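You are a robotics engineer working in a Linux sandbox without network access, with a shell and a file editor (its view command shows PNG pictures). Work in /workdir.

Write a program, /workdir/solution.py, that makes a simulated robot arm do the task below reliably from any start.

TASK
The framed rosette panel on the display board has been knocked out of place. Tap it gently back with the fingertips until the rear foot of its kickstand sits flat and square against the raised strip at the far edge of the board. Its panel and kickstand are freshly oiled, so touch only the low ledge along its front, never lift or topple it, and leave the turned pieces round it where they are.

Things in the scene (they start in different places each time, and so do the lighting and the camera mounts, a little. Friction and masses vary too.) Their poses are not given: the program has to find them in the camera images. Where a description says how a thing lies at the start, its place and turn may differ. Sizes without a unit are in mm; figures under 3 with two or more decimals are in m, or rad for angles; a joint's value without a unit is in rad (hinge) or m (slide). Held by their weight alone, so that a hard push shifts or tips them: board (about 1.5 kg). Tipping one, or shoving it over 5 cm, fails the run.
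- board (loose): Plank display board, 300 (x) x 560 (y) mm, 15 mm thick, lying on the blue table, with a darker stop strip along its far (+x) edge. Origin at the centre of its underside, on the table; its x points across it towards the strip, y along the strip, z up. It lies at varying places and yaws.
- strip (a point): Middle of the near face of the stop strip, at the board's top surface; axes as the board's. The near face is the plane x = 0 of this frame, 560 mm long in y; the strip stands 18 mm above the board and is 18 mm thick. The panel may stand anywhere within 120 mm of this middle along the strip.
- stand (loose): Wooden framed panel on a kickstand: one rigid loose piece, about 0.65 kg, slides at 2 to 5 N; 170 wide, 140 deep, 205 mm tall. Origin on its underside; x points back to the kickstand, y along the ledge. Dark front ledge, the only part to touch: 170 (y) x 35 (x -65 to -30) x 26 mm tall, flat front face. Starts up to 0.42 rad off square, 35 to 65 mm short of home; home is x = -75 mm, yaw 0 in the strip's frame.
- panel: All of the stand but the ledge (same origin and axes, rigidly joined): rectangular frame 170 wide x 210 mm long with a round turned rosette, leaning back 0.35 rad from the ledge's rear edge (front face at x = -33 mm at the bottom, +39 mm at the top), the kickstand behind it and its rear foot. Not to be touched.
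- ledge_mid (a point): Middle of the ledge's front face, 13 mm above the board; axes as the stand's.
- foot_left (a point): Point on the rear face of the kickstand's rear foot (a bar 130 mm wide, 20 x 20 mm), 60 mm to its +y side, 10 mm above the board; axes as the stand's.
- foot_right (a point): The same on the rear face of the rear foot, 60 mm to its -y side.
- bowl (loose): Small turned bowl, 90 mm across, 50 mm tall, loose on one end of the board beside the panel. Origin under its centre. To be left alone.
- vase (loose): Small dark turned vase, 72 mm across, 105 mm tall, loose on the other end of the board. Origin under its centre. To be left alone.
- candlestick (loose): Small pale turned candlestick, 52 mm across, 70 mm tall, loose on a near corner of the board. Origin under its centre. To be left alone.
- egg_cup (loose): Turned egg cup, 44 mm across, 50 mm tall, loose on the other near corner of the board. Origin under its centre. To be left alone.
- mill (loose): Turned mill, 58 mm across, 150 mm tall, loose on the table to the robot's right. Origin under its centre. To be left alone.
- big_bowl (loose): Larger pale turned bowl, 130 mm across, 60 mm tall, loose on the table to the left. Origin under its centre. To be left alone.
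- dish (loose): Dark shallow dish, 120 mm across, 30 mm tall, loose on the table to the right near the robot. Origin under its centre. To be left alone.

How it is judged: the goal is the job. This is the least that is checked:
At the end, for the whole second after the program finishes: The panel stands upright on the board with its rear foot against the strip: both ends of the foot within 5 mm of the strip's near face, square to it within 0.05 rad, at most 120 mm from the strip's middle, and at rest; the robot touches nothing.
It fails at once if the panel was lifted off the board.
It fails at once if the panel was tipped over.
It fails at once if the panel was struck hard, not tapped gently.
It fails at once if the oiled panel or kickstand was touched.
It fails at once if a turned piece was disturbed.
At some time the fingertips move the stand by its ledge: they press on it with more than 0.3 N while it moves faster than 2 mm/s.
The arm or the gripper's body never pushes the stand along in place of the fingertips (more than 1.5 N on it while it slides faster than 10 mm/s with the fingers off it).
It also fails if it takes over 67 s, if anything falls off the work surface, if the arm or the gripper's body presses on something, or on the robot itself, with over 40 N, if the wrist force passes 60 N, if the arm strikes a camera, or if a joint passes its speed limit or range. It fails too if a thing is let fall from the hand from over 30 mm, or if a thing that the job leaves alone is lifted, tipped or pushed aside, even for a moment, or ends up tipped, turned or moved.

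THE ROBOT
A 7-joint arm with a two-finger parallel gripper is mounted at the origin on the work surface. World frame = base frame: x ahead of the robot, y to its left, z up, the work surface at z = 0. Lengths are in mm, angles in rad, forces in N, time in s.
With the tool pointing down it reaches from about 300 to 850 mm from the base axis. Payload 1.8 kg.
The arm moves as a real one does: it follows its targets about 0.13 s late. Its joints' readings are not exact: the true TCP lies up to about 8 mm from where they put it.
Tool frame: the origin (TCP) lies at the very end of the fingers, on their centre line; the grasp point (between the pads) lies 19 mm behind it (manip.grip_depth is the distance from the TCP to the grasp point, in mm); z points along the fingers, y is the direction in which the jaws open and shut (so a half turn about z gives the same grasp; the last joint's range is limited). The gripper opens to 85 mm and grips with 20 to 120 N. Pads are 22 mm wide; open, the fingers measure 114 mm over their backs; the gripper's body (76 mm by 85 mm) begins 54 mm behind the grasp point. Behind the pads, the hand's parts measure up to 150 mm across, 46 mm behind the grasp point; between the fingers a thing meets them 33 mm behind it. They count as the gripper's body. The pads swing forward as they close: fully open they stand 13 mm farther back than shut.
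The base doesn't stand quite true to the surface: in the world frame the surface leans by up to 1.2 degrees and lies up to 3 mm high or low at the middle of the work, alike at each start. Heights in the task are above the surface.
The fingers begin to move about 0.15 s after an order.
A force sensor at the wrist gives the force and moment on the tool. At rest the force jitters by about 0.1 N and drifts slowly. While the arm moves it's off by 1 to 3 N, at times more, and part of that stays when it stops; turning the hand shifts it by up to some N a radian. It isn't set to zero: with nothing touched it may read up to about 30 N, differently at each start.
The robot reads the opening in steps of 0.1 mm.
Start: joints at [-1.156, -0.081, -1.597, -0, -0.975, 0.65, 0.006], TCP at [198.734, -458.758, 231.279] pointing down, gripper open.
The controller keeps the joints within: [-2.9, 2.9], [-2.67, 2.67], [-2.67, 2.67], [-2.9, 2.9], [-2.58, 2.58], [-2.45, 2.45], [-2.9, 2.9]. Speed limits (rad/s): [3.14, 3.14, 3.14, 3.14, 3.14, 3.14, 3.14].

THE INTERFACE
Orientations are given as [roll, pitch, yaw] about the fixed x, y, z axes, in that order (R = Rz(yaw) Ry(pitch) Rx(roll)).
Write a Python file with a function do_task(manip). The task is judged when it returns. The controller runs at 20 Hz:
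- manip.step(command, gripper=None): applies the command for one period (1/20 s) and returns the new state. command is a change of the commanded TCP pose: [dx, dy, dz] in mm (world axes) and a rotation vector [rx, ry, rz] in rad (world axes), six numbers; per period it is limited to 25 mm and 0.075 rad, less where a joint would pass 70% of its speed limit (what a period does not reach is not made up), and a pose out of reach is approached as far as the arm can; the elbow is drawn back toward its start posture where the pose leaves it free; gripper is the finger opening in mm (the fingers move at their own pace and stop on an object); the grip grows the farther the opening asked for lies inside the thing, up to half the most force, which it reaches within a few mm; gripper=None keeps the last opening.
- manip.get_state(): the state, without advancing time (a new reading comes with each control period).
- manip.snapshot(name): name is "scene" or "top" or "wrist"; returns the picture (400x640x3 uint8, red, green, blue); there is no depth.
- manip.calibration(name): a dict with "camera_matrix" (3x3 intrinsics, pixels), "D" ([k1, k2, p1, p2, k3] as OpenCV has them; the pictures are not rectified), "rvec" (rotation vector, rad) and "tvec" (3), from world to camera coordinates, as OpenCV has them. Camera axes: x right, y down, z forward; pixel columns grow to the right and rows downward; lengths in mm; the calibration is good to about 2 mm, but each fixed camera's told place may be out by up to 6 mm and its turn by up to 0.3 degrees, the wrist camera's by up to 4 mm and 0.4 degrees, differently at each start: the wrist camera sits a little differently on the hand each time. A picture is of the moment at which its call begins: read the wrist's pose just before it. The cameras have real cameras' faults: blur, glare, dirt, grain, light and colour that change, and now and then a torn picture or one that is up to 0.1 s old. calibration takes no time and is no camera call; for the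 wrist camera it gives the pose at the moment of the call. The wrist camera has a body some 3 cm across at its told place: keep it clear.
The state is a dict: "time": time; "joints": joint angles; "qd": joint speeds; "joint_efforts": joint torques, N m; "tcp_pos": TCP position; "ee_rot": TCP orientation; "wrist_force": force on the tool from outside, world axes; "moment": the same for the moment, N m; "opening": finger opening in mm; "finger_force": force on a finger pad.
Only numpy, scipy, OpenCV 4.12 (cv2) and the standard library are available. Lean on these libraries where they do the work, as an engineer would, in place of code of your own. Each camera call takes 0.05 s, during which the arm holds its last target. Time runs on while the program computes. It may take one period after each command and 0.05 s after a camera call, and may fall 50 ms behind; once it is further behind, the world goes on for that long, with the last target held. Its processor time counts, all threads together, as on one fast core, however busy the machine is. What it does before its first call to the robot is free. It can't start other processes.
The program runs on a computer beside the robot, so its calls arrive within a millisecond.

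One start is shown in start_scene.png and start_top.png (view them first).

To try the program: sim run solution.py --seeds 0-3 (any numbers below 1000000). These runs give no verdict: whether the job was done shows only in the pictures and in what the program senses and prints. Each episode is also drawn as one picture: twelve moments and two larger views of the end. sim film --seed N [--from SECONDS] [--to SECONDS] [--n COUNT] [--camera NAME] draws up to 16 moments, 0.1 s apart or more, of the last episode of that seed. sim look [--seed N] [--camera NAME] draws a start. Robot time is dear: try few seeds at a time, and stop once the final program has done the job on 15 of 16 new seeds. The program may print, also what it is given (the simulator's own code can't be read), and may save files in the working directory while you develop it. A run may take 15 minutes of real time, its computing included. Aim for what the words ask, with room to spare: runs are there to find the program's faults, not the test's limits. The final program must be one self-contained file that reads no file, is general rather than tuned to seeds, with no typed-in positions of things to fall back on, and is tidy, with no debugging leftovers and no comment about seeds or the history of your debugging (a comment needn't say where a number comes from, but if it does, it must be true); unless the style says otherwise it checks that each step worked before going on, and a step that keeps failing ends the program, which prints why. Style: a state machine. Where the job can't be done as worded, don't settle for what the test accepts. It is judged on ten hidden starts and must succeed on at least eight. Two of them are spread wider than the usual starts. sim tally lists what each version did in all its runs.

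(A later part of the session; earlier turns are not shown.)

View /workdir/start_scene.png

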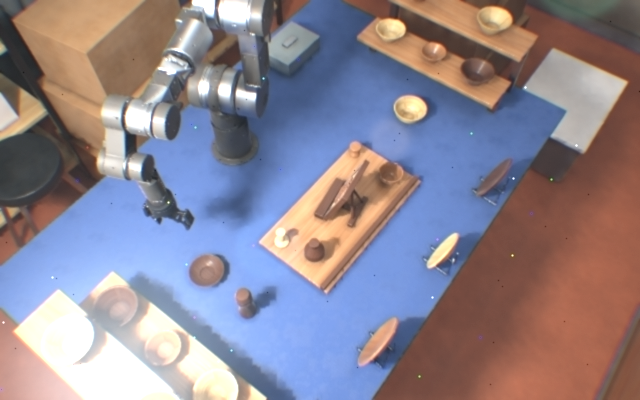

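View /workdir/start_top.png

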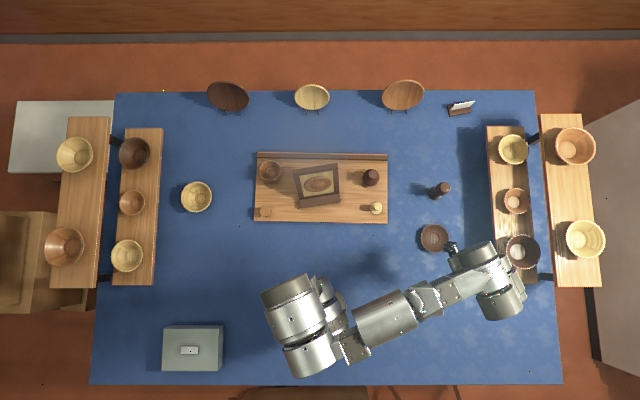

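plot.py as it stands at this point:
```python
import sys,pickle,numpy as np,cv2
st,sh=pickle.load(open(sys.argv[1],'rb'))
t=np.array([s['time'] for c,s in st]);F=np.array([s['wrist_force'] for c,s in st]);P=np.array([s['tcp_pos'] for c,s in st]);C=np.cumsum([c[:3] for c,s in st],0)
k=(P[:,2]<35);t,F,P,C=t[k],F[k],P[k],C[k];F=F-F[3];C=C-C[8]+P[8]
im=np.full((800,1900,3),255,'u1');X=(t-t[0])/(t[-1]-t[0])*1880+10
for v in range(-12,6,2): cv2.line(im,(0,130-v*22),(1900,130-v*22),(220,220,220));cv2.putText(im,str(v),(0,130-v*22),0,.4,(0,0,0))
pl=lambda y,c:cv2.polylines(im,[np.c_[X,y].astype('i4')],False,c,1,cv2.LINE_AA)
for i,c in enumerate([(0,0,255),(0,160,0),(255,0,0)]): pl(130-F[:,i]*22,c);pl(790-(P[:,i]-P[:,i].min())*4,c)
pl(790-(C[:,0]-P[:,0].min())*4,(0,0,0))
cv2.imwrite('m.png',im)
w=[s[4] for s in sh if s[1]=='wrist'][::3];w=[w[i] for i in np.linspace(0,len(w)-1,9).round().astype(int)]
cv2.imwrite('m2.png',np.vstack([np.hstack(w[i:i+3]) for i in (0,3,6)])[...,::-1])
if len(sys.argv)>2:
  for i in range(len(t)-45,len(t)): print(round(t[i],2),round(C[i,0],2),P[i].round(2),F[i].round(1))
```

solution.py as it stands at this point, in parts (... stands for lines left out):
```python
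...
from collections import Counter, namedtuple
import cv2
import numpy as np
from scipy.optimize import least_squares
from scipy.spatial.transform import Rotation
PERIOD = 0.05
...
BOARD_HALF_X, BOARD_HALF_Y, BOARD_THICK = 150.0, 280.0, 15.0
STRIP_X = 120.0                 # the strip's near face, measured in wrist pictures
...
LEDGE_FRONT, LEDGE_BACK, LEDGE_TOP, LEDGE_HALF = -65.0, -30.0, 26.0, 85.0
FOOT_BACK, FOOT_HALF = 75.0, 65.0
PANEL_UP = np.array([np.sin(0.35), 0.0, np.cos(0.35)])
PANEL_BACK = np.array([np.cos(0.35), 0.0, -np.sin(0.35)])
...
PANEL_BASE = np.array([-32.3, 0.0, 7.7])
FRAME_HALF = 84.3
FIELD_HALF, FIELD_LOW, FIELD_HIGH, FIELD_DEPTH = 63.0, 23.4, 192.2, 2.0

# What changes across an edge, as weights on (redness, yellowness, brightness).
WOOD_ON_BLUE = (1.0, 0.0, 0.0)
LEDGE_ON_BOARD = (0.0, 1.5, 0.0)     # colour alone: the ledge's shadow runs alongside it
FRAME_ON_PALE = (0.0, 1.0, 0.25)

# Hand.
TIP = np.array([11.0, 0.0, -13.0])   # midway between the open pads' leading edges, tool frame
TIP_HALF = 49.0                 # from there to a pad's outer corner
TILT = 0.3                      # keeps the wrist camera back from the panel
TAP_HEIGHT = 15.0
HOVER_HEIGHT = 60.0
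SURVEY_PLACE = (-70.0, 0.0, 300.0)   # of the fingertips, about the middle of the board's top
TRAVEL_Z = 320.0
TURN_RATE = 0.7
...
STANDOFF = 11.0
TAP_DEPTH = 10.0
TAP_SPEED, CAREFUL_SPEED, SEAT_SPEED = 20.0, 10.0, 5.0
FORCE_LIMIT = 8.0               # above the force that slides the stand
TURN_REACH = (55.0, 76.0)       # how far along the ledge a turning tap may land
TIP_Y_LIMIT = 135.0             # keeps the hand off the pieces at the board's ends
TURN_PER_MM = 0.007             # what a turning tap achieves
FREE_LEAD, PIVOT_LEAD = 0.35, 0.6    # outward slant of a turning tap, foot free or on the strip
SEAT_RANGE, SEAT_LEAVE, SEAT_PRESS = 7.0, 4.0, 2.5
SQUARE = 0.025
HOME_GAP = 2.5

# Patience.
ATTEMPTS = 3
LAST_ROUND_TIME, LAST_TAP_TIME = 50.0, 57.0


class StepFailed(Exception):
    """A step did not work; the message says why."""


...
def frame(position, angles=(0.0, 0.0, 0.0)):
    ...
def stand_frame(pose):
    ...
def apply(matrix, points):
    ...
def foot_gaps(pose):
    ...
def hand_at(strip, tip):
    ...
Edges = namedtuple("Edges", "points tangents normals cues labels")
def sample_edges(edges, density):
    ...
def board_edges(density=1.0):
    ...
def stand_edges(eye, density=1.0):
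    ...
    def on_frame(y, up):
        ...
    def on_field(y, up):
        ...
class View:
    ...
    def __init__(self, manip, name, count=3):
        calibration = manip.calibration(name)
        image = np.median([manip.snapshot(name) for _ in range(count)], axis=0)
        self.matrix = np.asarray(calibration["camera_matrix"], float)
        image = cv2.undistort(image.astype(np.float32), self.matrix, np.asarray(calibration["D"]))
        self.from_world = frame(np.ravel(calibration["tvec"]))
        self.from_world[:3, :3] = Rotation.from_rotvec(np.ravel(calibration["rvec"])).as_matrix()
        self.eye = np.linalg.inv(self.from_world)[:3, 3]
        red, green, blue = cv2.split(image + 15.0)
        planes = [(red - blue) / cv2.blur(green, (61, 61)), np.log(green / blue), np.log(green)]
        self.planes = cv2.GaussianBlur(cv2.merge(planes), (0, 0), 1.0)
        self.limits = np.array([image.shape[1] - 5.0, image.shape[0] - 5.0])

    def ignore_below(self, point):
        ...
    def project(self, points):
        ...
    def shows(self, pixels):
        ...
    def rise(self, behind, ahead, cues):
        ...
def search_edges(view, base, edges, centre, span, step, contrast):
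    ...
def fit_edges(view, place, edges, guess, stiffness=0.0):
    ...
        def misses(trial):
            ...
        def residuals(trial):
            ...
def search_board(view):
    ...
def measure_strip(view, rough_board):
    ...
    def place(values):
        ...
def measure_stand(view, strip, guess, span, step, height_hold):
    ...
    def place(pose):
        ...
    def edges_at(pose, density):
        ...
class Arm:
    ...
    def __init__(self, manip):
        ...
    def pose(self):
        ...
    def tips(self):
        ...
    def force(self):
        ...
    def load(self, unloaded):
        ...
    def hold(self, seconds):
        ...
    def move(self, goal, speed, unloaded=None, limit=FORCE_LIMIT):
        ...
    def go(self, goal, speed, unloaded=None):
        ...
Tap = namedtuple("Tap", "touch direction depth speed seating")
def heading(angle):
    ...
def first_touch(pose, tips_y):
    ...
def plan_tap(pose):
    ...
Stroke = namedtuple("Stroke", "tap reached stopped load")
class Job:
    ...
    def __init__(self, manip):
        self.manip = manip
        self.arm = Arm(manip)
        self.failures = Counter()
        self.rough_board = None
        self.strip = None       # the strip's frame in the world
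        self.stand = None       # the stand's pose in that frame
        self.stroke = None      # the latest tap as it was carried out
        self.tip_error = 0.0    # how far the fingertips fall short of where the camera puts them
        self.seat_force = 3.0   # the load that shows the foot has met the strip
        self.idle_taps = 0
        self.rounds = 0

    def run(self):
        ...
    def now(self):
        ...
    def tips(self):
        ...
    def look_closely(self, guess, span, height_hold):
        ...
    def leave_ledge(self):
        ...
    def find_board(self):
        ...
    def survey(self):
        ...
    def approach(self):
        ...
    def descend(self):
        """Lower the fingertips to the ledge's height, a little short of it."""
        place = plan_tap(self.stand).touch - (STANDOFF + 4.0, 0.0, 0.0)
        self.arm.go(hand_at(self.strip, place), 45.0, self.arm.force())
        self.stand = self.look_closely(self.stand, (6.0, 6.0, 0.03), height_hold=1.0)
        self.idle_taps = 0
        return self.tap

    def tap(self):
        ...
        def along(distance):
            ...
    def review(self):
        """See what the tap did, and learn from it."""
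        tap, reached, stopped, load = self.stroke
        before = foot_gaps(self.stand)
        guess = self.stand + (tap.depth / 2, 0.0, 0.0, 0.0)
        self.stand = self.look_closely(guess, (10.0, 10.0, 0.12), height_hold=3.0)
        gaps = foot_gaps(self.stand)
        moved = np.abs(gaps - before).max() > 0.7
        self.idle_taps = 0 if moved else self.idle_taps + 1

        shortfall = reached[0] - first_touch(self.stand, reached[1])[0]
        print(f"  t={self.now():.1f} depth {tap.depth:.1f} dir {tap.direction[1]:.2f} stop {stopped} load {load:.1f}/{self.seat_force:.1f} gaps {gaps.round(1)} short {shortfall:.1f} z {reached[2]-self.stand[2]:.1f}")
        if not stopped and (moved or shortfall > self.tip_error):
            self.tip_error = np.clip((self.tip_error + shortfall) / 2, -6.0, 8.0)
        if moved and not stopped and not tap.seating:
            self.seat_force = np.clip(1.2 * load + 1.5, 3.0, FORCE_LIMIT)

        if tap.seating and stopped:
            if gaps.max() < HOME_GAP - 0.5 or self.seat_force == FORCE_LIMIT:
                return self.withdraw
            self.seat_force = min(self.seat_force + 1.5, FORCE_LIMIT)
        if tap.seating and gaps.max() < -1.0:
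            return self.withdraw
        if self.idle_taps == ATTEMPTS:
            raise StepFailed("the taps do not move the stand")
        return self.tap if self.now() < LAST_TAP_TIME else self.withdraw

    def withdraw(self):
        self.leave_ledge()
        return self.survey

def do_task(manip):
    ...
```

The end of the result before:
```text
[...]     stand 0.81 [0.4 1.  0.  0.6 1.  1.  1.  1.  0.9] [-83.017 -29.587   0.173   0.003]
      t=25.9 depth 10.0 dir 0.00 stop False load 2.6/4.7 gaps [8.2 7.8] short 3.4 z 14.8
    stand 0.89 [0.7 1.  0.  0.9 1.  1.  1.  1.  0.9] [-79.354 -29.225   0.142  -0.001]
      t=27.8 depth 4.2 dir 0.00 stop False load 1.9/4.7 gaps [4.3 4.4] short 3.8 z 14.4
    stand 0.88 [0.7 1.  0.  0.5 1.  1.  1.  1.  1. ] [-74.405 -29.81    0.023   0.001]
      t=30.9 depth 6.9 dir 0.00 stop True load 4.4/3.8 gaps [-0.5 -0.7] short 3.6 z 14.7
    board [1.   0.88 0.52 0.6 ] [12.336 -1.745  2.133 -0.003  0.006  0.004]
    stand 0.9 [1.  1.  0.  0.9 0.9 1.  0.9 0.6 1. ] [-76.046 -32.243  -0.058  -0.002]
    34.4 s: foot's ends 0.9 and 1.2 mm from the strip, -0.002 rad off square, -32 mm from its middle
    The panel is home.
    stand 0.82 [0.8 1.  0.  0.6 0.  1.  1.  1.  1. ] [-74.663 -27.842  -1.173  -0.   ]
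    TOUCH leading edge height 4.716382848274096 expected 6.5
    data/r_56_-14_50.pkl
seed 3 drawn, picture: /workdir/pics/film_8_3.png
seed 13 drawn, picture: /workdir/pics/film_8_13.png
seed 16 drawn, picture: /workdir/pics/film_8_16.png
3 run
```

```bash
cd /workdir; python3 -c "
import cv2,numpy as np
cv2.imwrite('m3.png',np.vstack([cv2.resize(cv2.imread(f'pics/film_8_{s}.png')[745:965,:600],None,fx=2.5,fy=2.5,interpolation=cv2.INTER_CUBIC) for s in (3,13,16)]))"; python3 plot.py data/r_-24_232_55.pkl
```

View /workdir/m3.png

View /workdir/m.png

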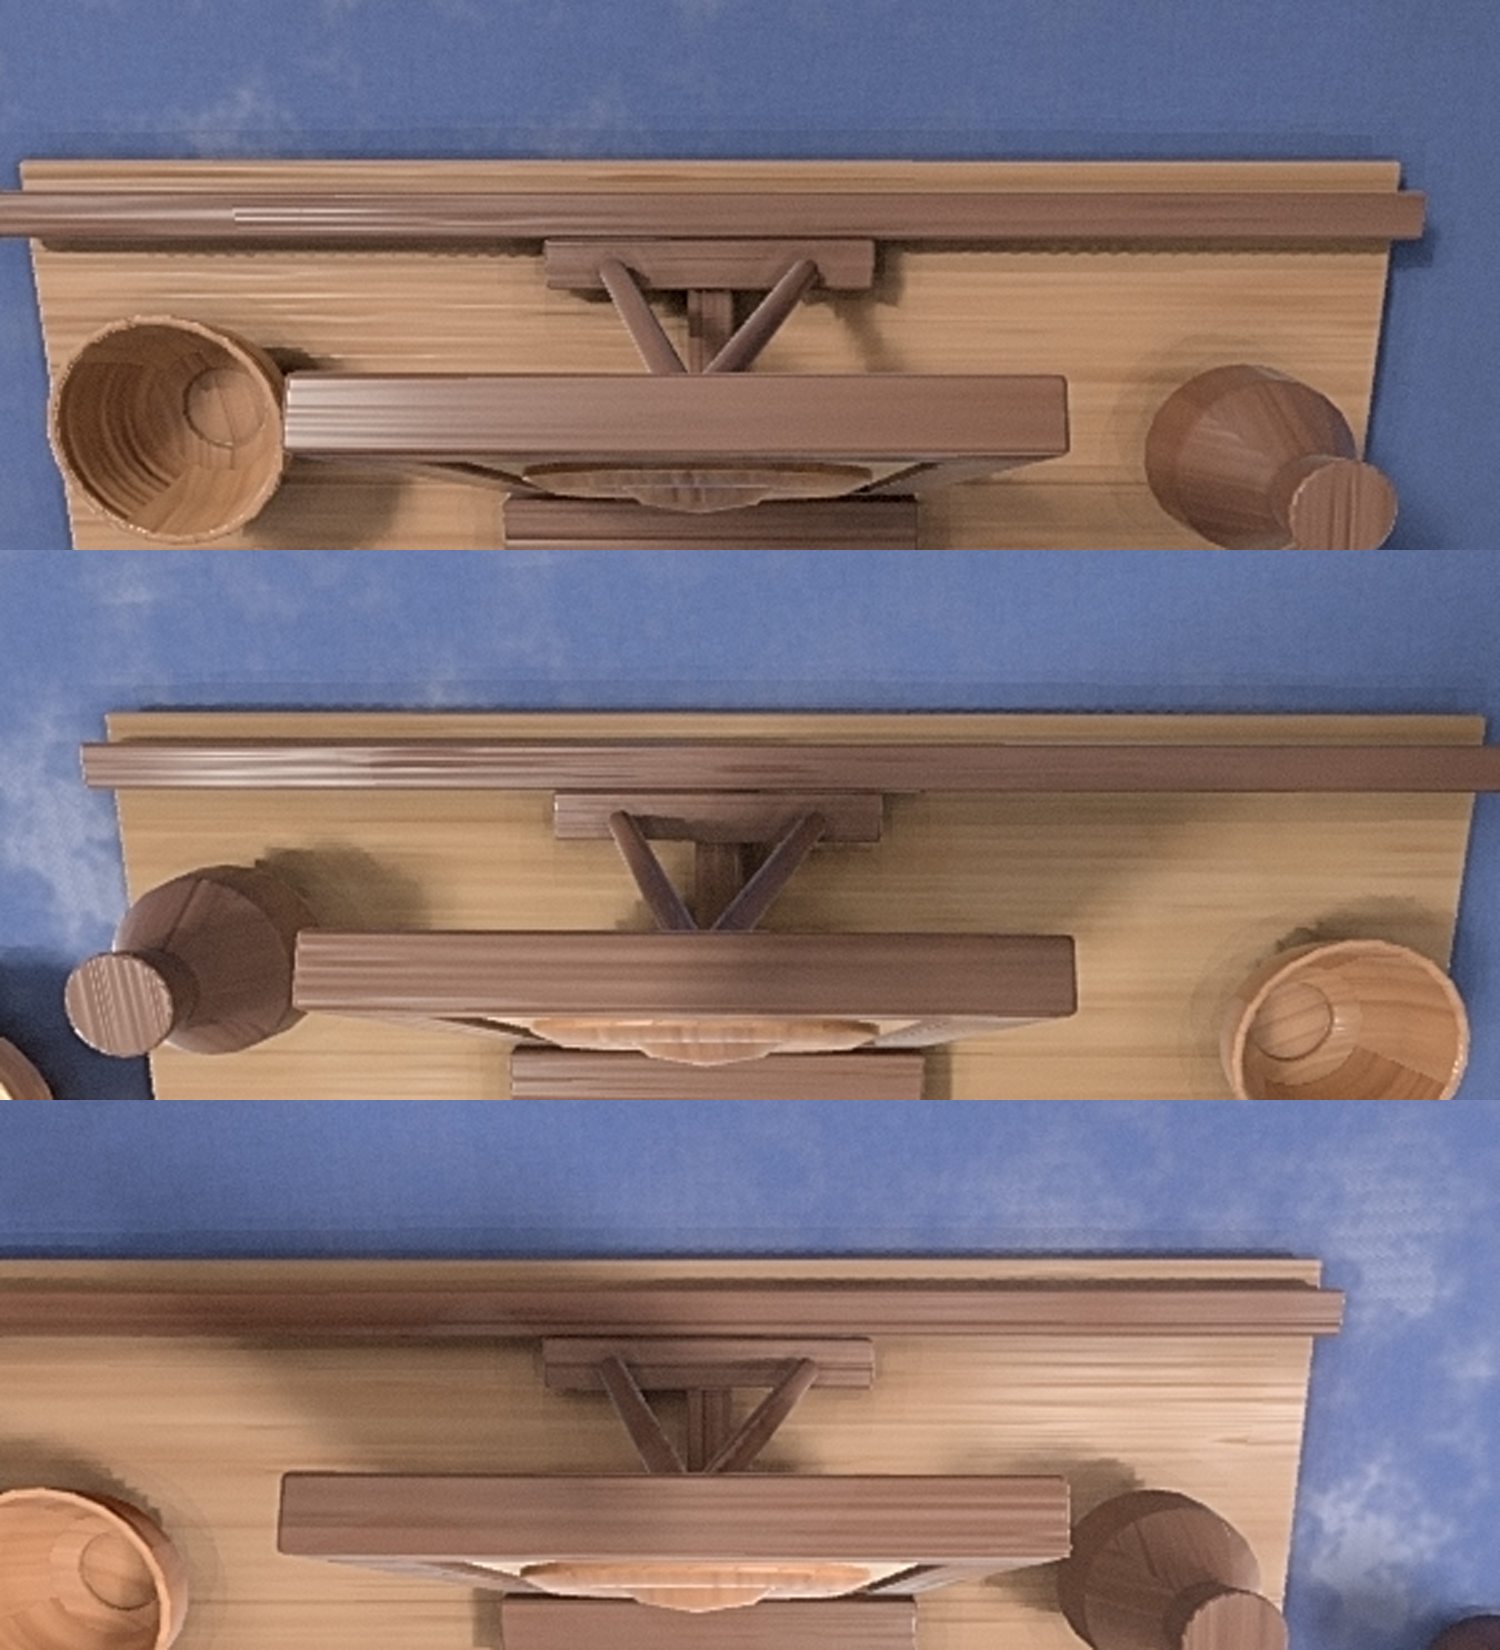

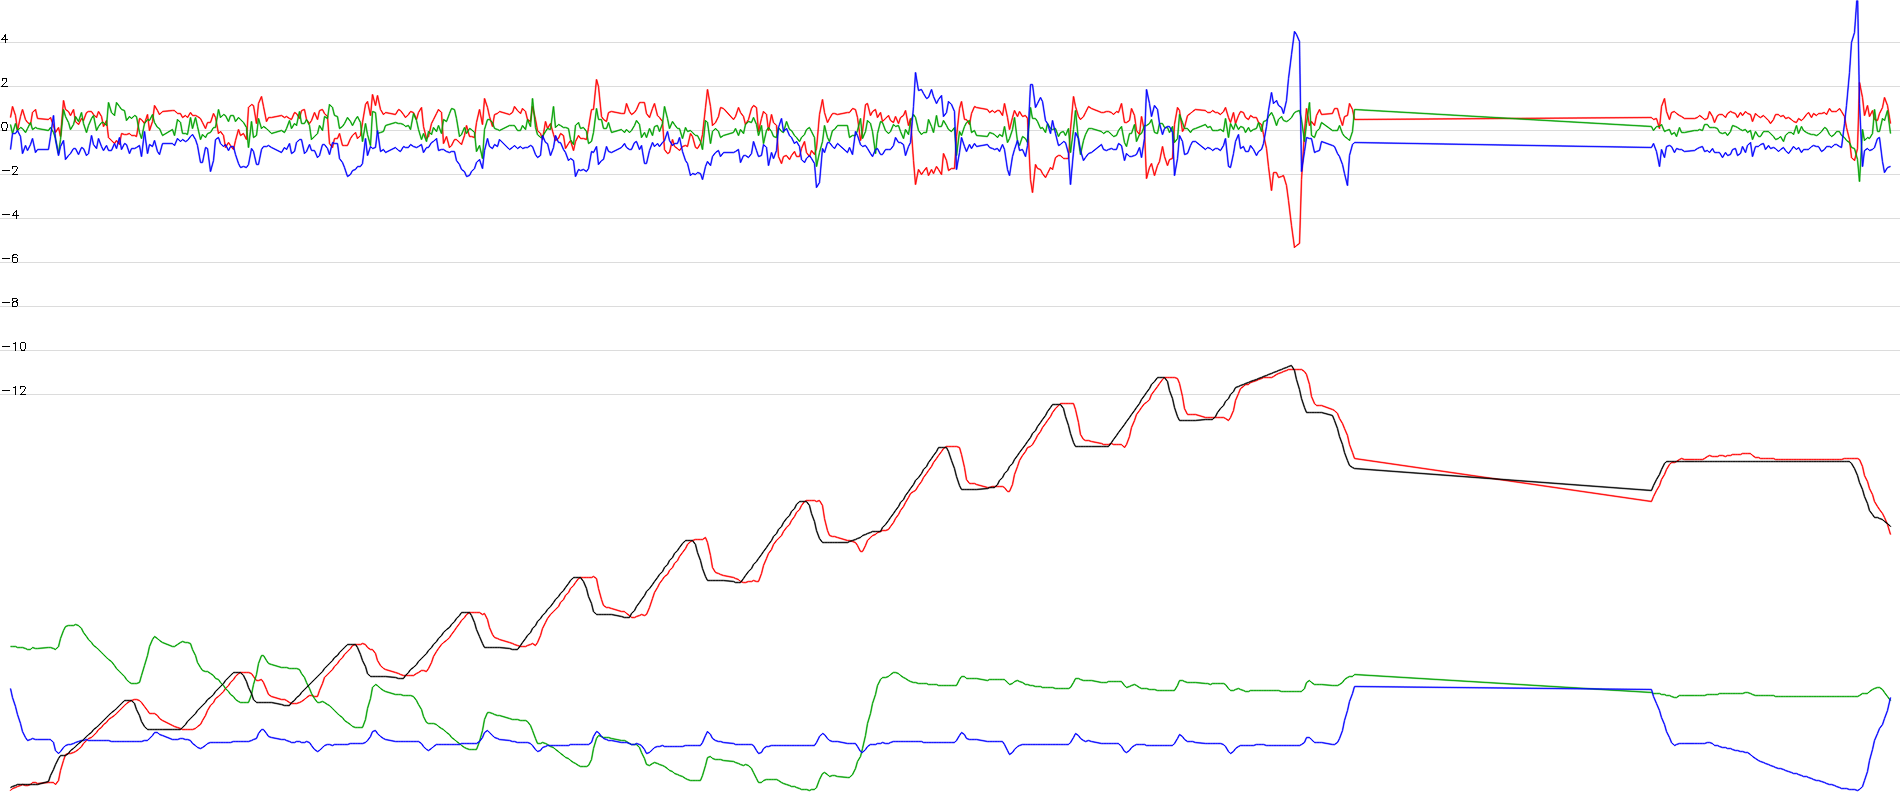

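```bash
cd /workdir; python3 - <<'E'
s=open('solution.py').read()
s=s.replace("TIP = np.array([11.0, 0.0, -13.0])   #","TIP = np.array([9.5, 0.0, -14.5])    #")
s=s.replace("HOME_GAP = 2.5","SEATED_GAP, HOME_GAP = 1.5, 3.0      # the cameras measure the gap to about 2 mm")
s=s.replace("50.0, 57.0","47.0, 55.0")
a=s.index("        if tap.seating and stopped:");b=s.index("        if self.idle_taps == ATTEMPTS")
s=s[:a]+'''        if tap.seating and stopped:
            # Resistance with a gap still showing may be mere friction: try once more, a little firmer.
            if gaps.max() < (HOME_GAP if self.resisted else SEATED_GAP):
                return self.withdraw
            self.resisted = True
            self.seat_force = min(self.seat_force + 1.0, FORCE_LIMIT)
        elif tap.seating and gaps.max() < -SEATED_GAP:
            return self.withdraw    # home without resistance: pressing on could shift the board
'''+s[b:]
s=s.replace("        self.idle_taps = 0\n        self.rounds","        self.resisted = False   # whether a seating tap has already met that load\n        self.idle_taps = 0\n        self.rounds")
s=s.replace("        self.idle_taps = 0\n        return self.tap","        self.idle_taps, self.resisted = 0, False\n        return self.tap")
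s=s.replace("-6.0, 8.0)","-6.0, 6.0)")
open('solution.py','w').write(s)
E
cat > stress.py <<'E'

_plan=plan_tap;_armed=[True]
LAST_TAP_TIME=60
def plan_tap(pose):
    g=foot_gaps(pose).min()
    if _armed[0] and g>2.5:
        side=np.sign(pose[3]);land=apply(stand_frame(pose),(LEDGE_FRONT,side*(-10 if abs(pose[3])<.45 else 5),0))[1]
        return Tap(first_touch(pose,land-side*TIP_HALF),heading(pose[3]*.9),min(14,g-1),15.,False)
    if _armed[0]: print('HANDOVER')
    _armed[0]=False
    return _plan(pose)
E
(cat solution.py stress.py; echo EXTRA=0; cat rec.py) > dev.py; sim run dev.py --seeds 21 
cat > t.py <<'E'
exec(open('off.py').read().split('rows=[]')[0])
c=pickle.load(open('data/p_550_4.pkl','rb'))[1][0][3]
ims=[]
for i in list(range(1,7))+list(range(8,32)):
    im=cv2.imread(f'pics/look_{i}.png')[...,::-1].copy();v=S.View(M([(0,0,0,c,im)]),'top');r,sc=S.search_board(v);print(r[:2,3],round(sc,2),end='; ')
for f in glob.glob('data/r_*'):
    st,_=pickle.load(open(f,'rb'));s=min(st,key=lambda a:a[1]['joints'][2])[1];print('\n',s['tcp_pos'],s['joints'],end='')
E
python3 t.py
```

```text
seed 21: ran (50.42 s, 2.62 s of it while the program computed)
  peaks (forces smoothed over 0.04 s; joint_speed as a share of its limit): {'wrist_N': 6.16, 'joint_speed': 0.23}
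  printed:
    board [0.85 0.75 0.83 0.95] [ 6.237 -4.788  2.853 -0.003  0.002 -0.016]
    stand 0.92 [1.  0.7 1.  1.  1.  1.  0.7 1.  0.8] [-121.451   29.053   -0.075   -0.324]
    6.3 s: foot's ends 29.7 and 71.0 mm from the strip, -0.324 rad off square, 29 mm from its middle
    stand 0.9 [0.8 1.  0.  1.  1.  1.  0.6 1.  1. ] [-123.937   33.401    2.173   -0.331]
    stand 0.85 [0.9 0.9 0.  0.  0.  0.  0.4 1.  0.9] [-120.929   29.89    -2.123   -0.322]
    stand 0.96 [1.  1.  0.  0.  0.  0.  0.9 1.  0.9] [-106.615   23.398   -2.317   -0.356]
      t=12.7 depth 14.0 dir -0.29 stop False load 1.9/3.0 gaps [13.7 58.9] short -1.4 z 15.2
    stand 0.92 [0.8 1.  0.  0.  0.  0.  0.9 1.  1. ] [-93.402  17.854  -2.347  -0.378]
      t=15.3 depth 12.7 dir -0.31 stop False load 1.4/3.7 gaps [-0.3 47.7] short -2.1 z 15.0
    HANDOVER
    stand 0.8 [0.7 0.9 0.  0.9 1.  0.2 1.  0.  0. ] [-91.122  14.026  -2.378  -0.319]
      t=19.7 depth 10.0 dir -0.83 stop False load 0.8/3.2 gaps [-0.5 40.3] short -0.5 z 15.1
    stand 0.73 [0.7 0.9 0.  0.6 1.  0.5 1.  0.  0. ] [-88.094  11.445  -2.122  -0.25 ]
      t=22.5 depth 10.0 dir -0.79 stop False load 1.7/3.0 gaps [-0.7 31.5] short -1.1 z 14.8
    stand 0.81 [0.7 1.  0.  0.9 1.  0.6 1.  0.  0. ] [-84.659   9.542  -2.243  -0.182]
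      t=25.3 depth 10.0 dir -0.75 stop False load 1.4/3.5 gaps [-0.8 22.6] short -1.2 z 15.2
    stand 0.7 [0.6 0.8 0.  0.3 1.  0.7 1.  0.  0.1] [-81.495   7.727  -2.344  -0.109]
      t=28.1 depth 10.0 dir -0.70 stop False load 1.0/3.1 gaps [-0.2 14. ] short -1.2 z 15.2
    stand 0.83 [1.  1.  0.  0.9 1.  1.  0.  0.  0. ] [-77.53    4.858  -4.772  -0.028]
      t=30.9 depth 10.0 dir -0.65 stop False load 1.4/3.0 gaps [0.7 4.4] short -2.6 z 17.5
    stand 0.94 [1.  1.  0.  0.9 1.  1.  0.  0.  0. ] [-75.274   4.085  -5.12    0.003]
      t=33.2 depth 4.0 dir -0.59 stop False load 1.6/3.2 gaps [0.4 0.1] short -2.7 z 15.1
    stand 0.74 [1.  0.8 0.  0.9 1.  0.8 0.  0.5 0. ] [-73.268   3.347  -5.143   0.002]
      t=36.1 depth 2.9 dir 0.00 stop True load 3.5/3.4 gaps [-1.6 -1.8] short -2.5 z 14.8
    board [0.87 0.75 0.52 0.85] [ 6.092 -4.937  3.176 -0.002 -0.003 -0.015]
    stand 0.87 [0.7 0.9 0.8 1.  1.  0.9 0.5 1.  1. ] [-74.83    6.226   0.04   -0.025]
    39.6 s: foot's ends -1.8 and 1.5 mm from the strip, -0.025 rad off square, 6 mm from its middle
    stand 0.86 [0.7 1.  0.  0.2 1.  0.9 1.  1.  1. ] [-76.038   8.569  -0.036   0.004]
    stand 0.76 [0.2 1.  0.  1.  1.  0.8 1.  1.  1. ] [-75.404   7.254   0.239   0.004]
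    stand 0.71 [0.1 1.  0.  1.  1.  0.7 1.  1.  0.7] [-75.004   7.037   0.327   0.005]
      t=45.7 depth 3.2 dir 0.00 stop True load 3.6/3.4 gaps [ 0.3 -0.3] short -1.7 z 14.8
    board [0.85 0.75 0.52 0.92] [ 6.318 -5.132  3.142 -0.001 -0.002 -0.015]
    stand 0.8 [0.7 0.6 0.9 0.9 1.  0.8 0.4 1.  0.9] [-74.453   6.091   0.013  -0.02 ]
    49.1 s: foot's ends -1.8 and 0.8 mm from the strip, -0.020 rad off square, 6 mm from its middle
    The panel is home.
    data/r_-63_65_-17.pkl
seed 21 drawn, picture: /workdir/pics/film_9_21.png
1 run
[550.  10.] 0.98; [530. -10.] 0.99; [550.  10.] 0.99; [570. -60.] 0.98; [540. 160.] 0.96; [570. 110.] 0.99; [ 520. -120.] 0.99; [460.  40.] 0.7; [470. 140.] 0.99; [480. 140.] 0.97; [560.  60.] 0.97; [510.  10.] 0.99; [ 530. -110.] 0.99; [ 470. -110.] 0.99; [500. 100.] 0.97; [560.  10.] 0.99; [500. 100.] 0.98; [540. -10.] 0.98; [490. -40.] 0.98; [530. -40.] 0.97; [470.  60.] 0.99; [ 480. -140.] 0.98; [ 480. -150.] 0.99; [ 530. -130.] 0.99; [490. 170.] 0.98; [470. 100.] 0.99; [490. -80.] 0.99; [540. -70.] 0.98; [580. 160.] 0.95; [600.  50.] 0.98; 
 [447.924  -6.898  15.691] [ 0.052 -0.343 -2.307 -0.078 -0.804  0.087  0.253]
 [433.996  -6.13   17.955] [-0.031 -0.408 -2.344  0.029 -0.833  0.076 -0.064]
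 [ 451.112 -137.683   16.346] [-0.371 -0.255 -2.232  0.111 -0.773  0.112 -0.363]
 [505.711 -12.629  16.109] [ 0.033 -0.151 -2.156 -0.079 -0.731  0.115  0.235]
 [370.754 172.645  21.591] [ 0.664 -0.442 -2.372 -0.24  -0.88   0.119  0.87 ]
```

```bash
cd /workdir; cat > rep.py <<'E'
exec(open('off.py').read().split('rows=[]')[0])
import sys
_,sh=pickle.load(open(sys.argv[1],'rb'))
r,_=S.search_board(S.View(M(sh[:3]),'top'));ims=[]
for i in range(6,len(sh)-2,3):
    v=S.View(M(sh[i:i+3]),'wrist');s=sh[i][2]
    try:
      if s['tcp_pos'][2]>250 : st=S.measure_strip(v,r);p=S.measure_stand(v,st,(-125,0,0,0),(60,120,.7),4,5)
      else:
        v.ignore_below(S.apply(S.frame(s['tcp_pos'],s['ee_rot']),S.TIP));p=S.measure_stand(v,st,p+(4,0,0,0),(14,12,.12),2,.3 if s['tcp_pos'][2]>50 else 3)
    except S.StepFailed as e: print(e)
    T=st@S.stand_frame(p);ims.append(draw(v,sh[i],T,S.stand_edges(S.apply(np.linalg.inv(T),v.eye))))
ims=[ims[int(i)] for i in sys.argv[2:]]
if ims: cv2.imwrite('m.png',np.vstack([np.hstack(ims[i:i+2]) for i in range(0,len(ims),2)]))
E
python3 rep.py data/r_-63_65_-17.pkl 2 8 9 11 12 -1
```

View /workdir/m.png

```text
board [0.85 0.75 0.83 0.95] [  7.689 -14.695   2.842  -0.003   0.002  -0.016]
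stand 0.92 [1.  0.7 1.  1.  1.  1.  0.7 1.  0.8] [-121.49    29.095   -0.078   -0.324]
stand 0.91 [0.8 1.  0.  1.  1.  1.  0.6 1.  0.9] [-123.986   33.409    2.091   -0.331]
stand 0.83 [0.7 1.  0.  0.  0.  0.  0.5 1.  0.9] [-124.352   33.898    2.025   -0.327]
stand 0.85 [0.7 0.9 0.  0.  0.  0.  0.9 1.  1. ] [-109.932   27.517    1.932   -0.358]
stand 0.66 [0.8 0.6 0.  0.  0.  0.  0.3 1.  1. ] [-100.338   22.662    1.894   -0.436]
stand 0.68 [0.2 1.  0.  0.2 1.  0.8 1.  0.  1. ] [-94.034  18.265   0.955  -0.308]
stand 0.71 [0.2 1.  0.  0.4 1.  0.9 1.  1.  1. ] [-91.023  15.866   0.856  -0.241]
stand 0.71 [0.2 1.  0.  0.3 1.  1.  1.  1.  0.9] [-87.523  13.763   0.9    -0.171]
stand 0.65 [0.6 0.8 0.  0.1 1.  0.6 1.  0.  0.1] [-83.977  12.033   0.178  -0.109]
stand 0.83 [1.  1.  0.  0.9 1.  1.  0.  0.  0. ] [-80.053   9.164  -2.671  -0.028]
stand 0.95 [1.  1.  0.  0.9 1.  1.  0.  0.  0. ] [-77.791   8.431  -2.951   0.003]
stand 0.76 [1.  1.  0.  0.2 0.2 0.  1.  1.  1. ] [-75.913  12.712  -3.146   0.006]
board [0.87 0.75 0.52 0.88] [  7.504 -14.88    3.175  -0.001  -0.003  -0.015]
stand 0.87 [0.7 0.8 0.8 1.  1.  0.9 0.5 1.  1. ] [-74.881   6.382   0.052  -0.025]
stand 0.85 [0.8 1.  0.  0.  1.  0.8 1.  1.  1. ] [-76.034   8.658  -0.134   0.003]
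stand 0.77 [0.2 1.  0.  1.  1.  0.9 1.  1.  1. ] [-76.615   9.623   0.14    0.004]
stand 0.71 [0.1 1.  0.  1.  1.  0.8 1.  1.  0.6] [-76.206   9.44    0.252   0.005]
board [0.87 0.75 0.52 0.92] [  7.742 -15.021   3.144  -0.001  -0.002  -0.015]
stand 0.77 [0.7 0.5 0.8 0.9 1.  0.7 0.4 1.  0.8] [-74.478   6.196   0.022  -0.021]
```

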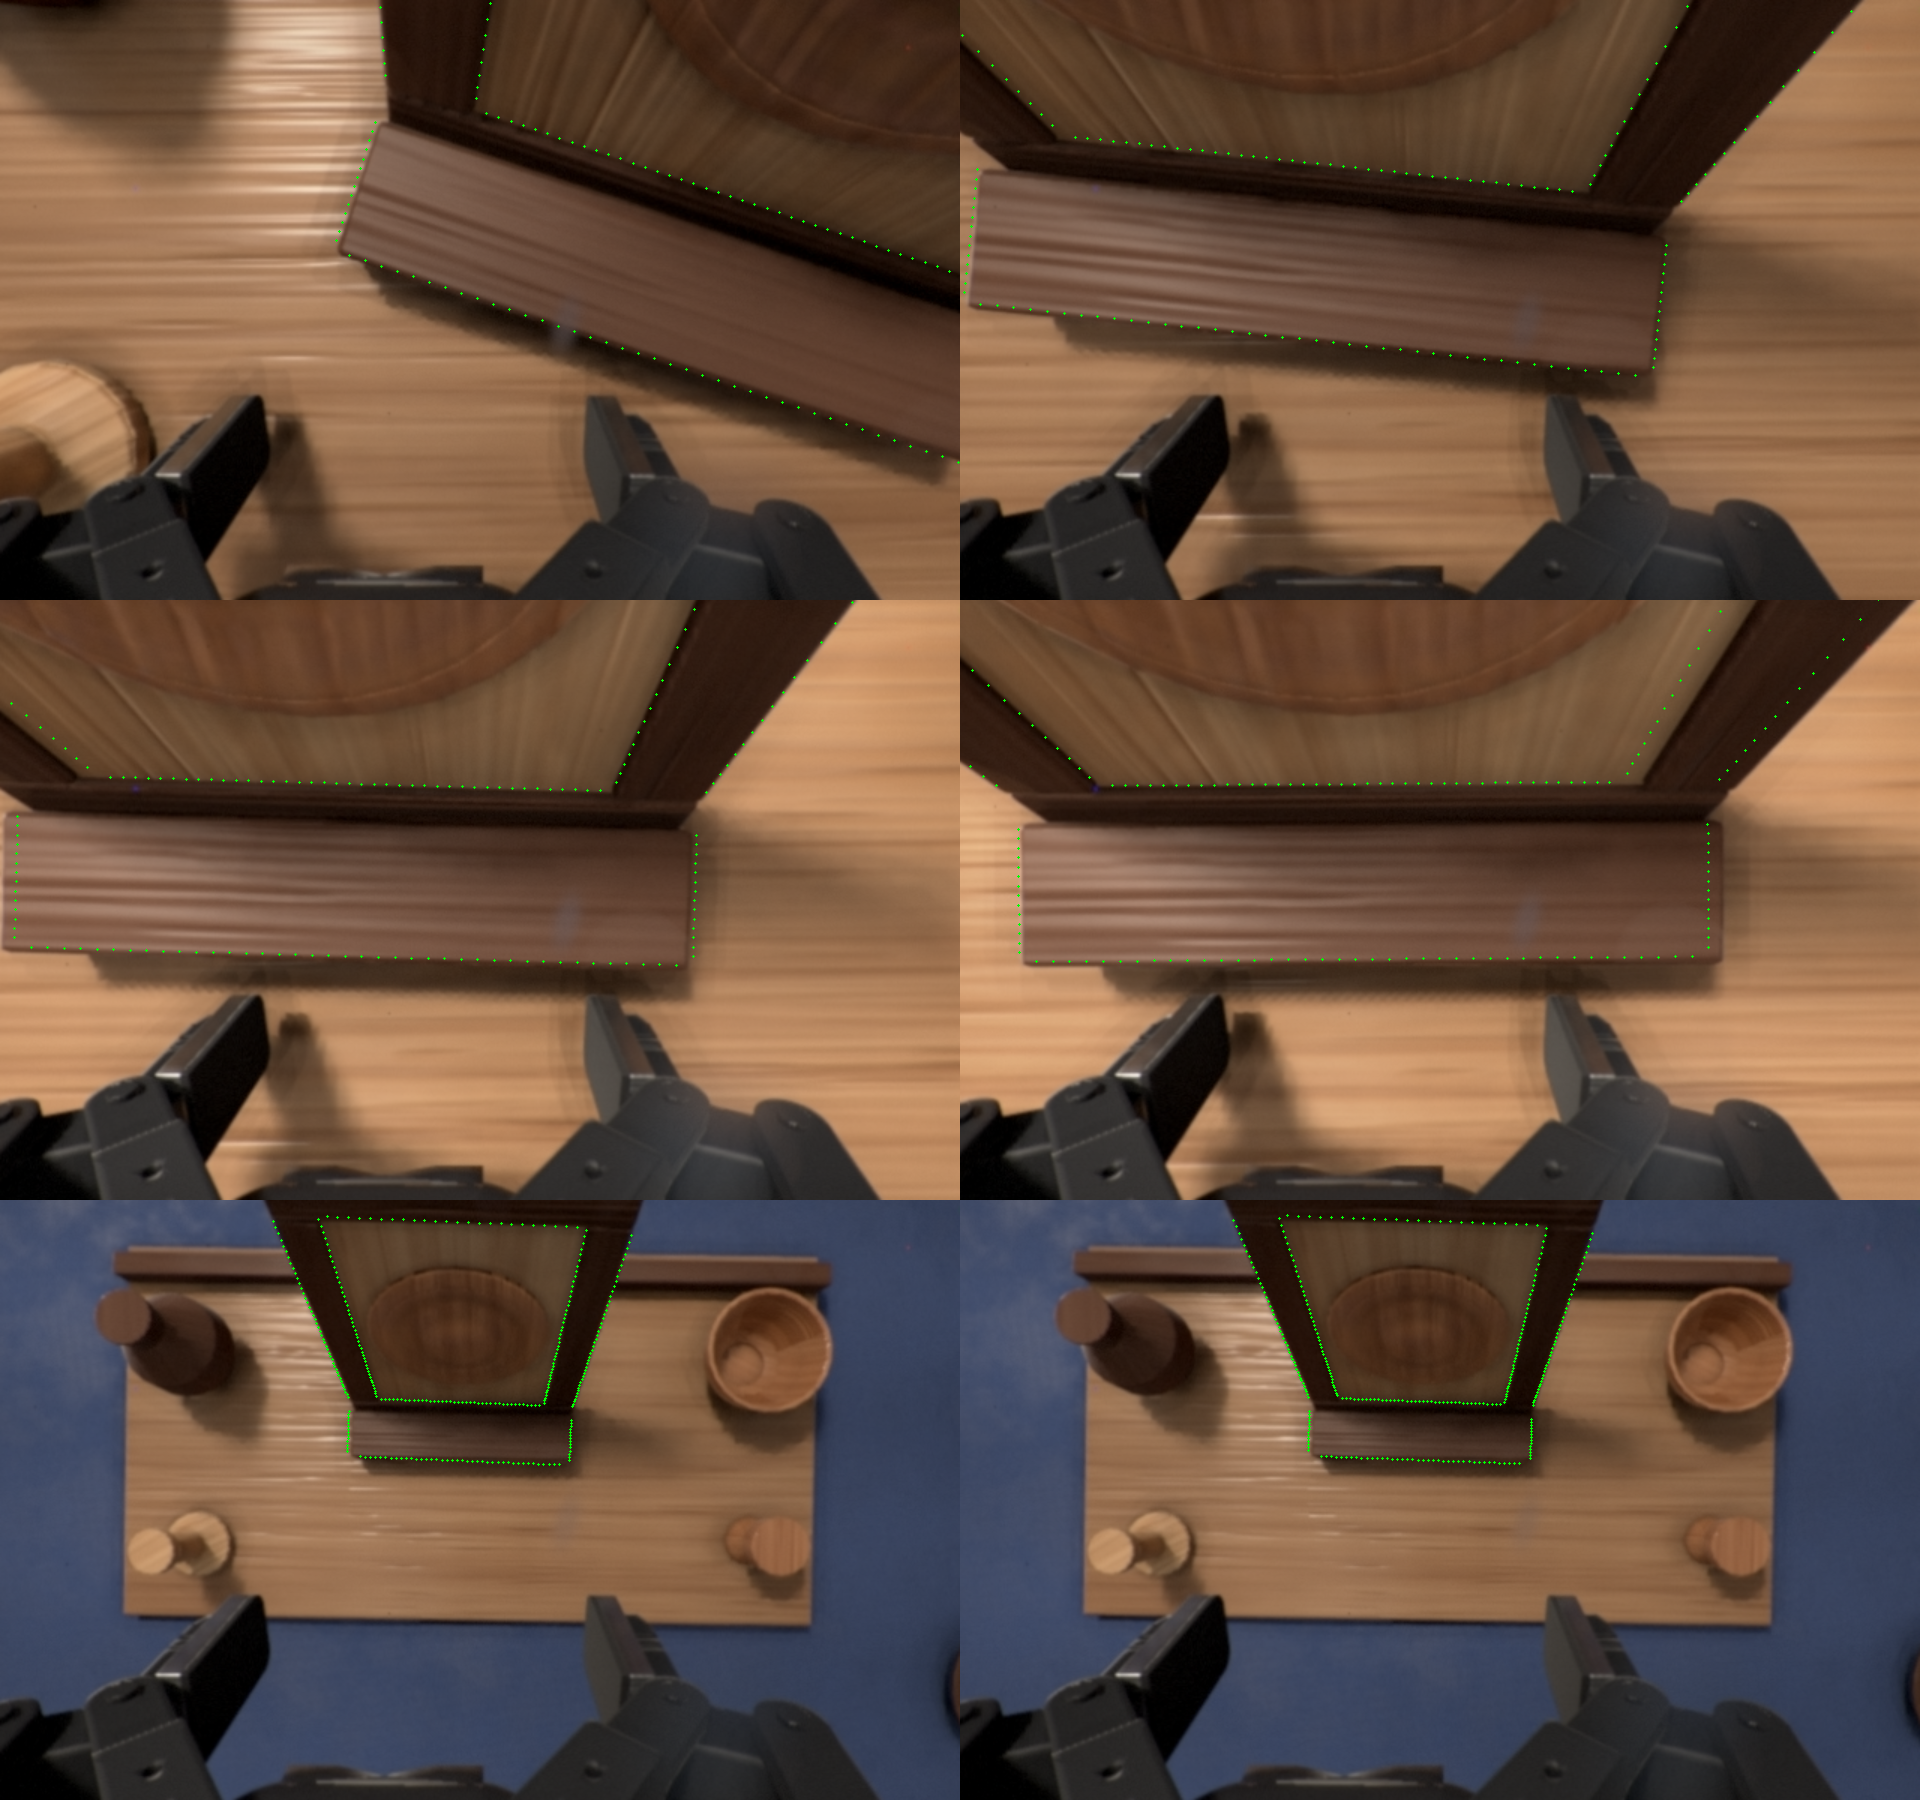

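```bash
cd /workdir; python3 - <<'E'
s=open('solution.py').read()
s=s.replace('''        planes = [(red - blue) / cv2.blur(green, (61, 61)), np.log(green / blue), np.log(green)]
''','''        light = cv2.blur(green, (121, 121))
        planes = [(red - blue) / light, np.log(green / blue), green / light]
''')
open('solution.py','w').write(s)
E
cat > ev.py <<'E'
exec(open('off.py').read().split('rows=[]')[0])
import sys,io,contextlib,re
R=[]
for f in sorted(glob.glob('data/r_*')):
    _,sh=pickle.load(open(f,'rb'));r,_=S.search_board(S.View(M(sh[:3]),'top'))
    R.append((f,r,[(sh[i][2],S.View(M(sh[i:i+3]),'wrist')) for i in range(6,len(sh)-2,3)]))
def replay(show=True):
  V=[]
  for f,r,vs in R:
    o=io.StringIO();zs=[];sv=[]
    with contextlib.redirect_stdout(o):
      for s,v in vs:
        try:
          if s['tcp_pos'][2]>250: st=S.measure_strip(v,r);p=S.measure_stand(v,st,(-125,0,0,0),(60,120,.7),4,5);sv.append(np.r_[S.foot_gaps(p)].round(1));tag='A'
          else:
            v.ignore_below(S.apply(S.frame(s['tcp_pos'],s['ee_rot']),S.TIP));tag='r'
            if s['tcp_pos'][2]>50:
                q=S.measure_stand(v,st,p,(12,12,.05),2,.3);st=st@S.frame(q[:3]-p[:3]);p[3]=q[3]
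            else: p=S.measure_stand(v,st,p*(1,1,0,1)+(5,0,0,0),(14,12,.12),2,2);zs.append(p[2]);last=S.foot_gaps(p)
          V.append([tag,v,st,p.copy(),S.apply(np.linalg.inv(st@S.stand_frame(p)),v.eye)])
        except S.StepFailed as e: sv.append('FAIL')
    a=np.array(re.findall(r'stand ([\d.]+)',o.getvalue()),float)
    if show: print(f[7:-4].ljust(14),'agree %.2f %.2f'%(a.min(),a.mean()),'z %.1f %.1f'%(min(zs),max(zs)),last.round(1),*sv)
  return V
if __name__=='__main__':
  for cue in [(0,1,.3),(0,.5,.5),(0,.3,.6),(0,0,.8)]:
    S.FRAME_ON_PALE=cue;print(cue);replay()
E
python3 ev.py
```

```text
(0, 1, 0.3)
-24_232_55     agree 0.78 0.91 z -1.7 1.0 [3.1 4.1] [43.7 96.3] [0.5 2.2]
-63_65_-17     agree 0.67 0.83 z -5.2 0.1 [-0.2 -0.1] [29.1 70.2] [-1.7  1.7] [-1.5  1.2]
-6_-31_-155    agree 0.81 0.91 z -0.4 0.2 [0.8 1.2] [30.5 78.2] [0.4 1.3]
45_3_-8        agree 0.84 0.93 z -0.7 0.6 [0.4 0.2] [46.9 83.7] [0.1 0.4]
56_-14_50      agree 0.66 0.88 z -1.1 0.5 [-0.4 -0.8] [70.1 31.7] [0.6 1. ]
(0, 0.5, 0.5)
-24_232_55     agree 0.79 0.91 z -3.3 0.6 [3.  3.4] [43.3 96. ] [-0.3  0.9]
-63_65_-17     agree 0.68 0.83 z -4.7 0.1 [-0.  -0.4] [30.3 71.9] [-0.8  0.1] [-0.3  0.1]
-6_-31_-155    agree 0.79 0.90 z -0.3 0.2 [0.4 0.8] [30.  77.5] [0.3 0.9]
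45_3_-8        agree 0.83 0.95 z -0.6 0.2 [0.3 0.1] [46.7 83.3] [-0.5 -0.3]
56_-14_50      agree 0.75 0.88 z -1.2 0.2 [-0.4 -0.8] [70.2 31.5] [0.3 0.5]
(0, 0.3, 0.6)
-24_232_55     agree 0.81 0.91 z -3.1 0.5 [2.9 3.9] [43.2 95.9] [-0.7  0.2]
-63_65_-17     agree 0.69 0.83 z -4.8 0.1 [-0.2 -0.5] [30.3 71.8] [-1.3  0.3] [-0.6  0.1]
-6_-31_-155    agree 0.78 0.90 z -0.2 0.3 [0.3 0.7] [30.  77.4] [0.3 0.8]
45_3_-8        agree 0.84 0.95 z -0.6 0.2 [0.3 0.1] [46.6 83.2] [-0.7 -0.4]
56_-14_50      agree 0.75 0.88 z -1.2 0.4 [-0.4 -0.8] [70.  31.5] [0.2 0.5]
(0, 0, 0.8)
-24_232_55     agree 0.85 0.92 z -3.3 0.4 [2.9 3.9] [43.1 95.7] [-0.8  0.1]
-63_65_-17     agree 0.69 0.83 z -4.7 0.1 [-0.3 -0.6] [30.3 71.8] [-1.7  0.4] [-1.   0.3]
-6_-31_-155    agree 0.80 0.90 z -0.3 0.3 [0.3 0.6] [29.9 77.4] [0.3 0.7]
45_3_-8        agree 0.84 0.95 z -0.5 0.3 [0.3 0.1] [46.5 83.1] [-0.7 -0.5]
56_-14_50      agree 0.72 0.88 z -1.3 0.4 [-0.5 -0.8] [69.9 31.4] [0.2 0.5]
```

```bash
cd /workdir; sed -i 's/^FRAME_ON_PALE = .*/FRAME_ON_PALE = (0.0, 0.5, 0.5)/' solution.py; cat > t.py <<'E'
__name__='x';exec(open('ev.py').read())
V=replay(False)
ims=[]
for tag,v,st,p,eye in V[:32]:
    T=st@S.stand_frame(p);e=S.stand_edges(eye);u=v.project(S.apply(T,e.points));ok=v.shows(u)
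    a=(v.project(S.apply(T,e.points+e.tangents))-u)[:,::-1]*(1,-1);a*=np.sign((a*(v.project(S.apply(T,e.points+e.normals))-u)).sum(1,keepdims=True));a/=np.linalg.norm(a,axis=1,keepdims=True)
    o=np.arange(-16,16,.2);L=u+o[:,None,None]*a;Rr=v.rise(L-a,L+a,e.cues)
    print(tag,p,np.array([o[Rr[:,ok&(e.labels==l)].mean(1).argmax()] if (ok&(e.labels==l)).sum()>2 else np.nan for l in range(9)]).round(1))
E
python3 t.py
```

```text
A [-138.221   26.225   -0.055   -0.418] [-1.   0.4  0.6 -0.4  0.4 -0.2 -0.2  0.2 -0.2]
r [-138.221   26.225   -0.055   -0.417] [ 0.8  0.2  nan -0.4 -0.  -0.2 -0.2  nan  nan]
r [-139.026   27.       0.321   -0.417] [ 0.4  0.2  nan -0.8  0.2 -0.2 -4.2  nan  nan]
r [-134.851   26.29    -0.618   -0.37 ] [-0.4 -0.   nan -0.6 -0.2 -0.4 -0.   nan  nan]
r [-131.055   25.347   -1.072   -0.31 ] [-1.4 -0.2  nan -0.8 -0.2 -0.4 -0.   nan  nan]
r [-126.767   25.233   -1.084   -0.252] [-1.8 -0.   nan -0.6 -0.6 -0.4 -0.4  2.6  0.8]
r [-121.875   25.329   -1.491   -0.193] [-1.4 -0.2  nan -0.6  0.2 -0.  -0.2  nan  0.4]
r [-116.786   26.064   -1.69    -0.132] [-1.2 -0.2  nan -0.2  0.2 -0.  -0.   nan  0.8]
r [-111.353   27.243   -3.277   -0.063] [-0.8 -0.2  nan -0.4  0.4 -0.2  3.   nan -1.2]
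r [-106.009   30.843    0.563   -0.003] [ 0.2  0.2  nan -1.6 -0.2 -0.4  nan  nan  5.8]
r [-94.701  31.186  -1.443  -0.005] [-2.4  0.2  nan -0.2 -0.4 -0.6 -0.6  2.   4.4]
r [-84.08   31.294  -1.354  -0.003] [-2.6 -0.   nan -1.2 -0.4 -0.6 -0.2  1.   5. ]
r [-77.326  31.347  -1.677  -0.005] [-1.8 -0.   nan -0.4 -0.2 -0.4 -0.6  2.   3.8]
r [-75.592  31.141  -1.757  -0.003] [-2.2 -0.2  nan -0.6 -0.2 -0.6 -0.6  1.6  4.4]
A [-75.288  29.761  -0.087  -0.009] [-2.  -0.   2.4 -0.4 -0.  -0.  -0.   0.4  0.4]
r [-78.235  31.995  -2.044  -0.003] [-0.6 -0.2  nan -0.4  0.2 -0.   5.8  5.8 -0.2]
A [-122.178   28.449   -0.139   -0.326] [-0.8 -0.   0.8 -0.8 -0.  -0.2 -2.  -0.  -0. ]
r [-122.178   28.449   -0.139   -0.329] [ 0.6 -0.   nan -0.  -0.2 -0.  -4.8  0.2  1. ]
r [-122.929   29.004    0.139   -0.324] [-2.6 -0.   nan  nan  nan  nan -5.2 -0.   0.4]
r [-107.768   22.75    -0.851   -0.354] [-1.2 -0.4  nan  nan  nan  nan -5.  -0.   0.8]
r [-95.008  17.076  -0.602  -0.382] [-1.  -0.4  nan  nan  nan  nan -5.2  0.6  0.8]
r [-92.21   13.267  -1.421  -0.311] [-2.4 -0.2  nan -3.4 -0.4 -0.4 -0.   nan  nan]
r [-89.261  10.952  -1.299  -0.242] [-2.6 -0.   nan -4.4 -0.  -0.  -0.2  1.6 -1. ]
r [-85.824   8.946  -1.218  -0.171] [-2.8 -0.   nan -4.6 -0.   0.2 -0.2  nan -0.6]
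r [-82.585   7.2    -1.473  -0.101] [-2.8 -0.   nan -4.4 -0.2 -0.  -0.4  nan -0.8]
r [-79.134   5.903  -0.993  -0.03 ] [-3.6 -0.   nan -5.  -0.2 -0.2  nan  nan  0.8]
r [-76.214   3.756  -4.722   0.002] [-0.4 -0.2  nan -5.8  0.2  1.8  nan  nan -7.2]
r [-75.002   4.725  -1.58    0.003] [-3.6 -0.   nan -0.8  0.4  0.4 -0.   1.4  0.6]
A [-74.65    5.369  -0.288  -0.006] [-2.2 -0.   0.6 -1.6 -0.2 -0.  -2.6 -0.2  0.4]
r [-74.65    5.369  -0.288   0.002] [-1.6 -0.2  nan -4.   0.2 -0.  -0.   0.6 -0. ]
r [-75.061   6.41   -0.114   0.002] [-2.6 -0.   nan -0.   0.2  0.2 -0.2  1.2 -0.4]
r [-74.808   6.234  -0.098   0.003] [-2.8 -0.2  nan  0.4 -0.   0.2 -0.2  0.8 -0. ]
```

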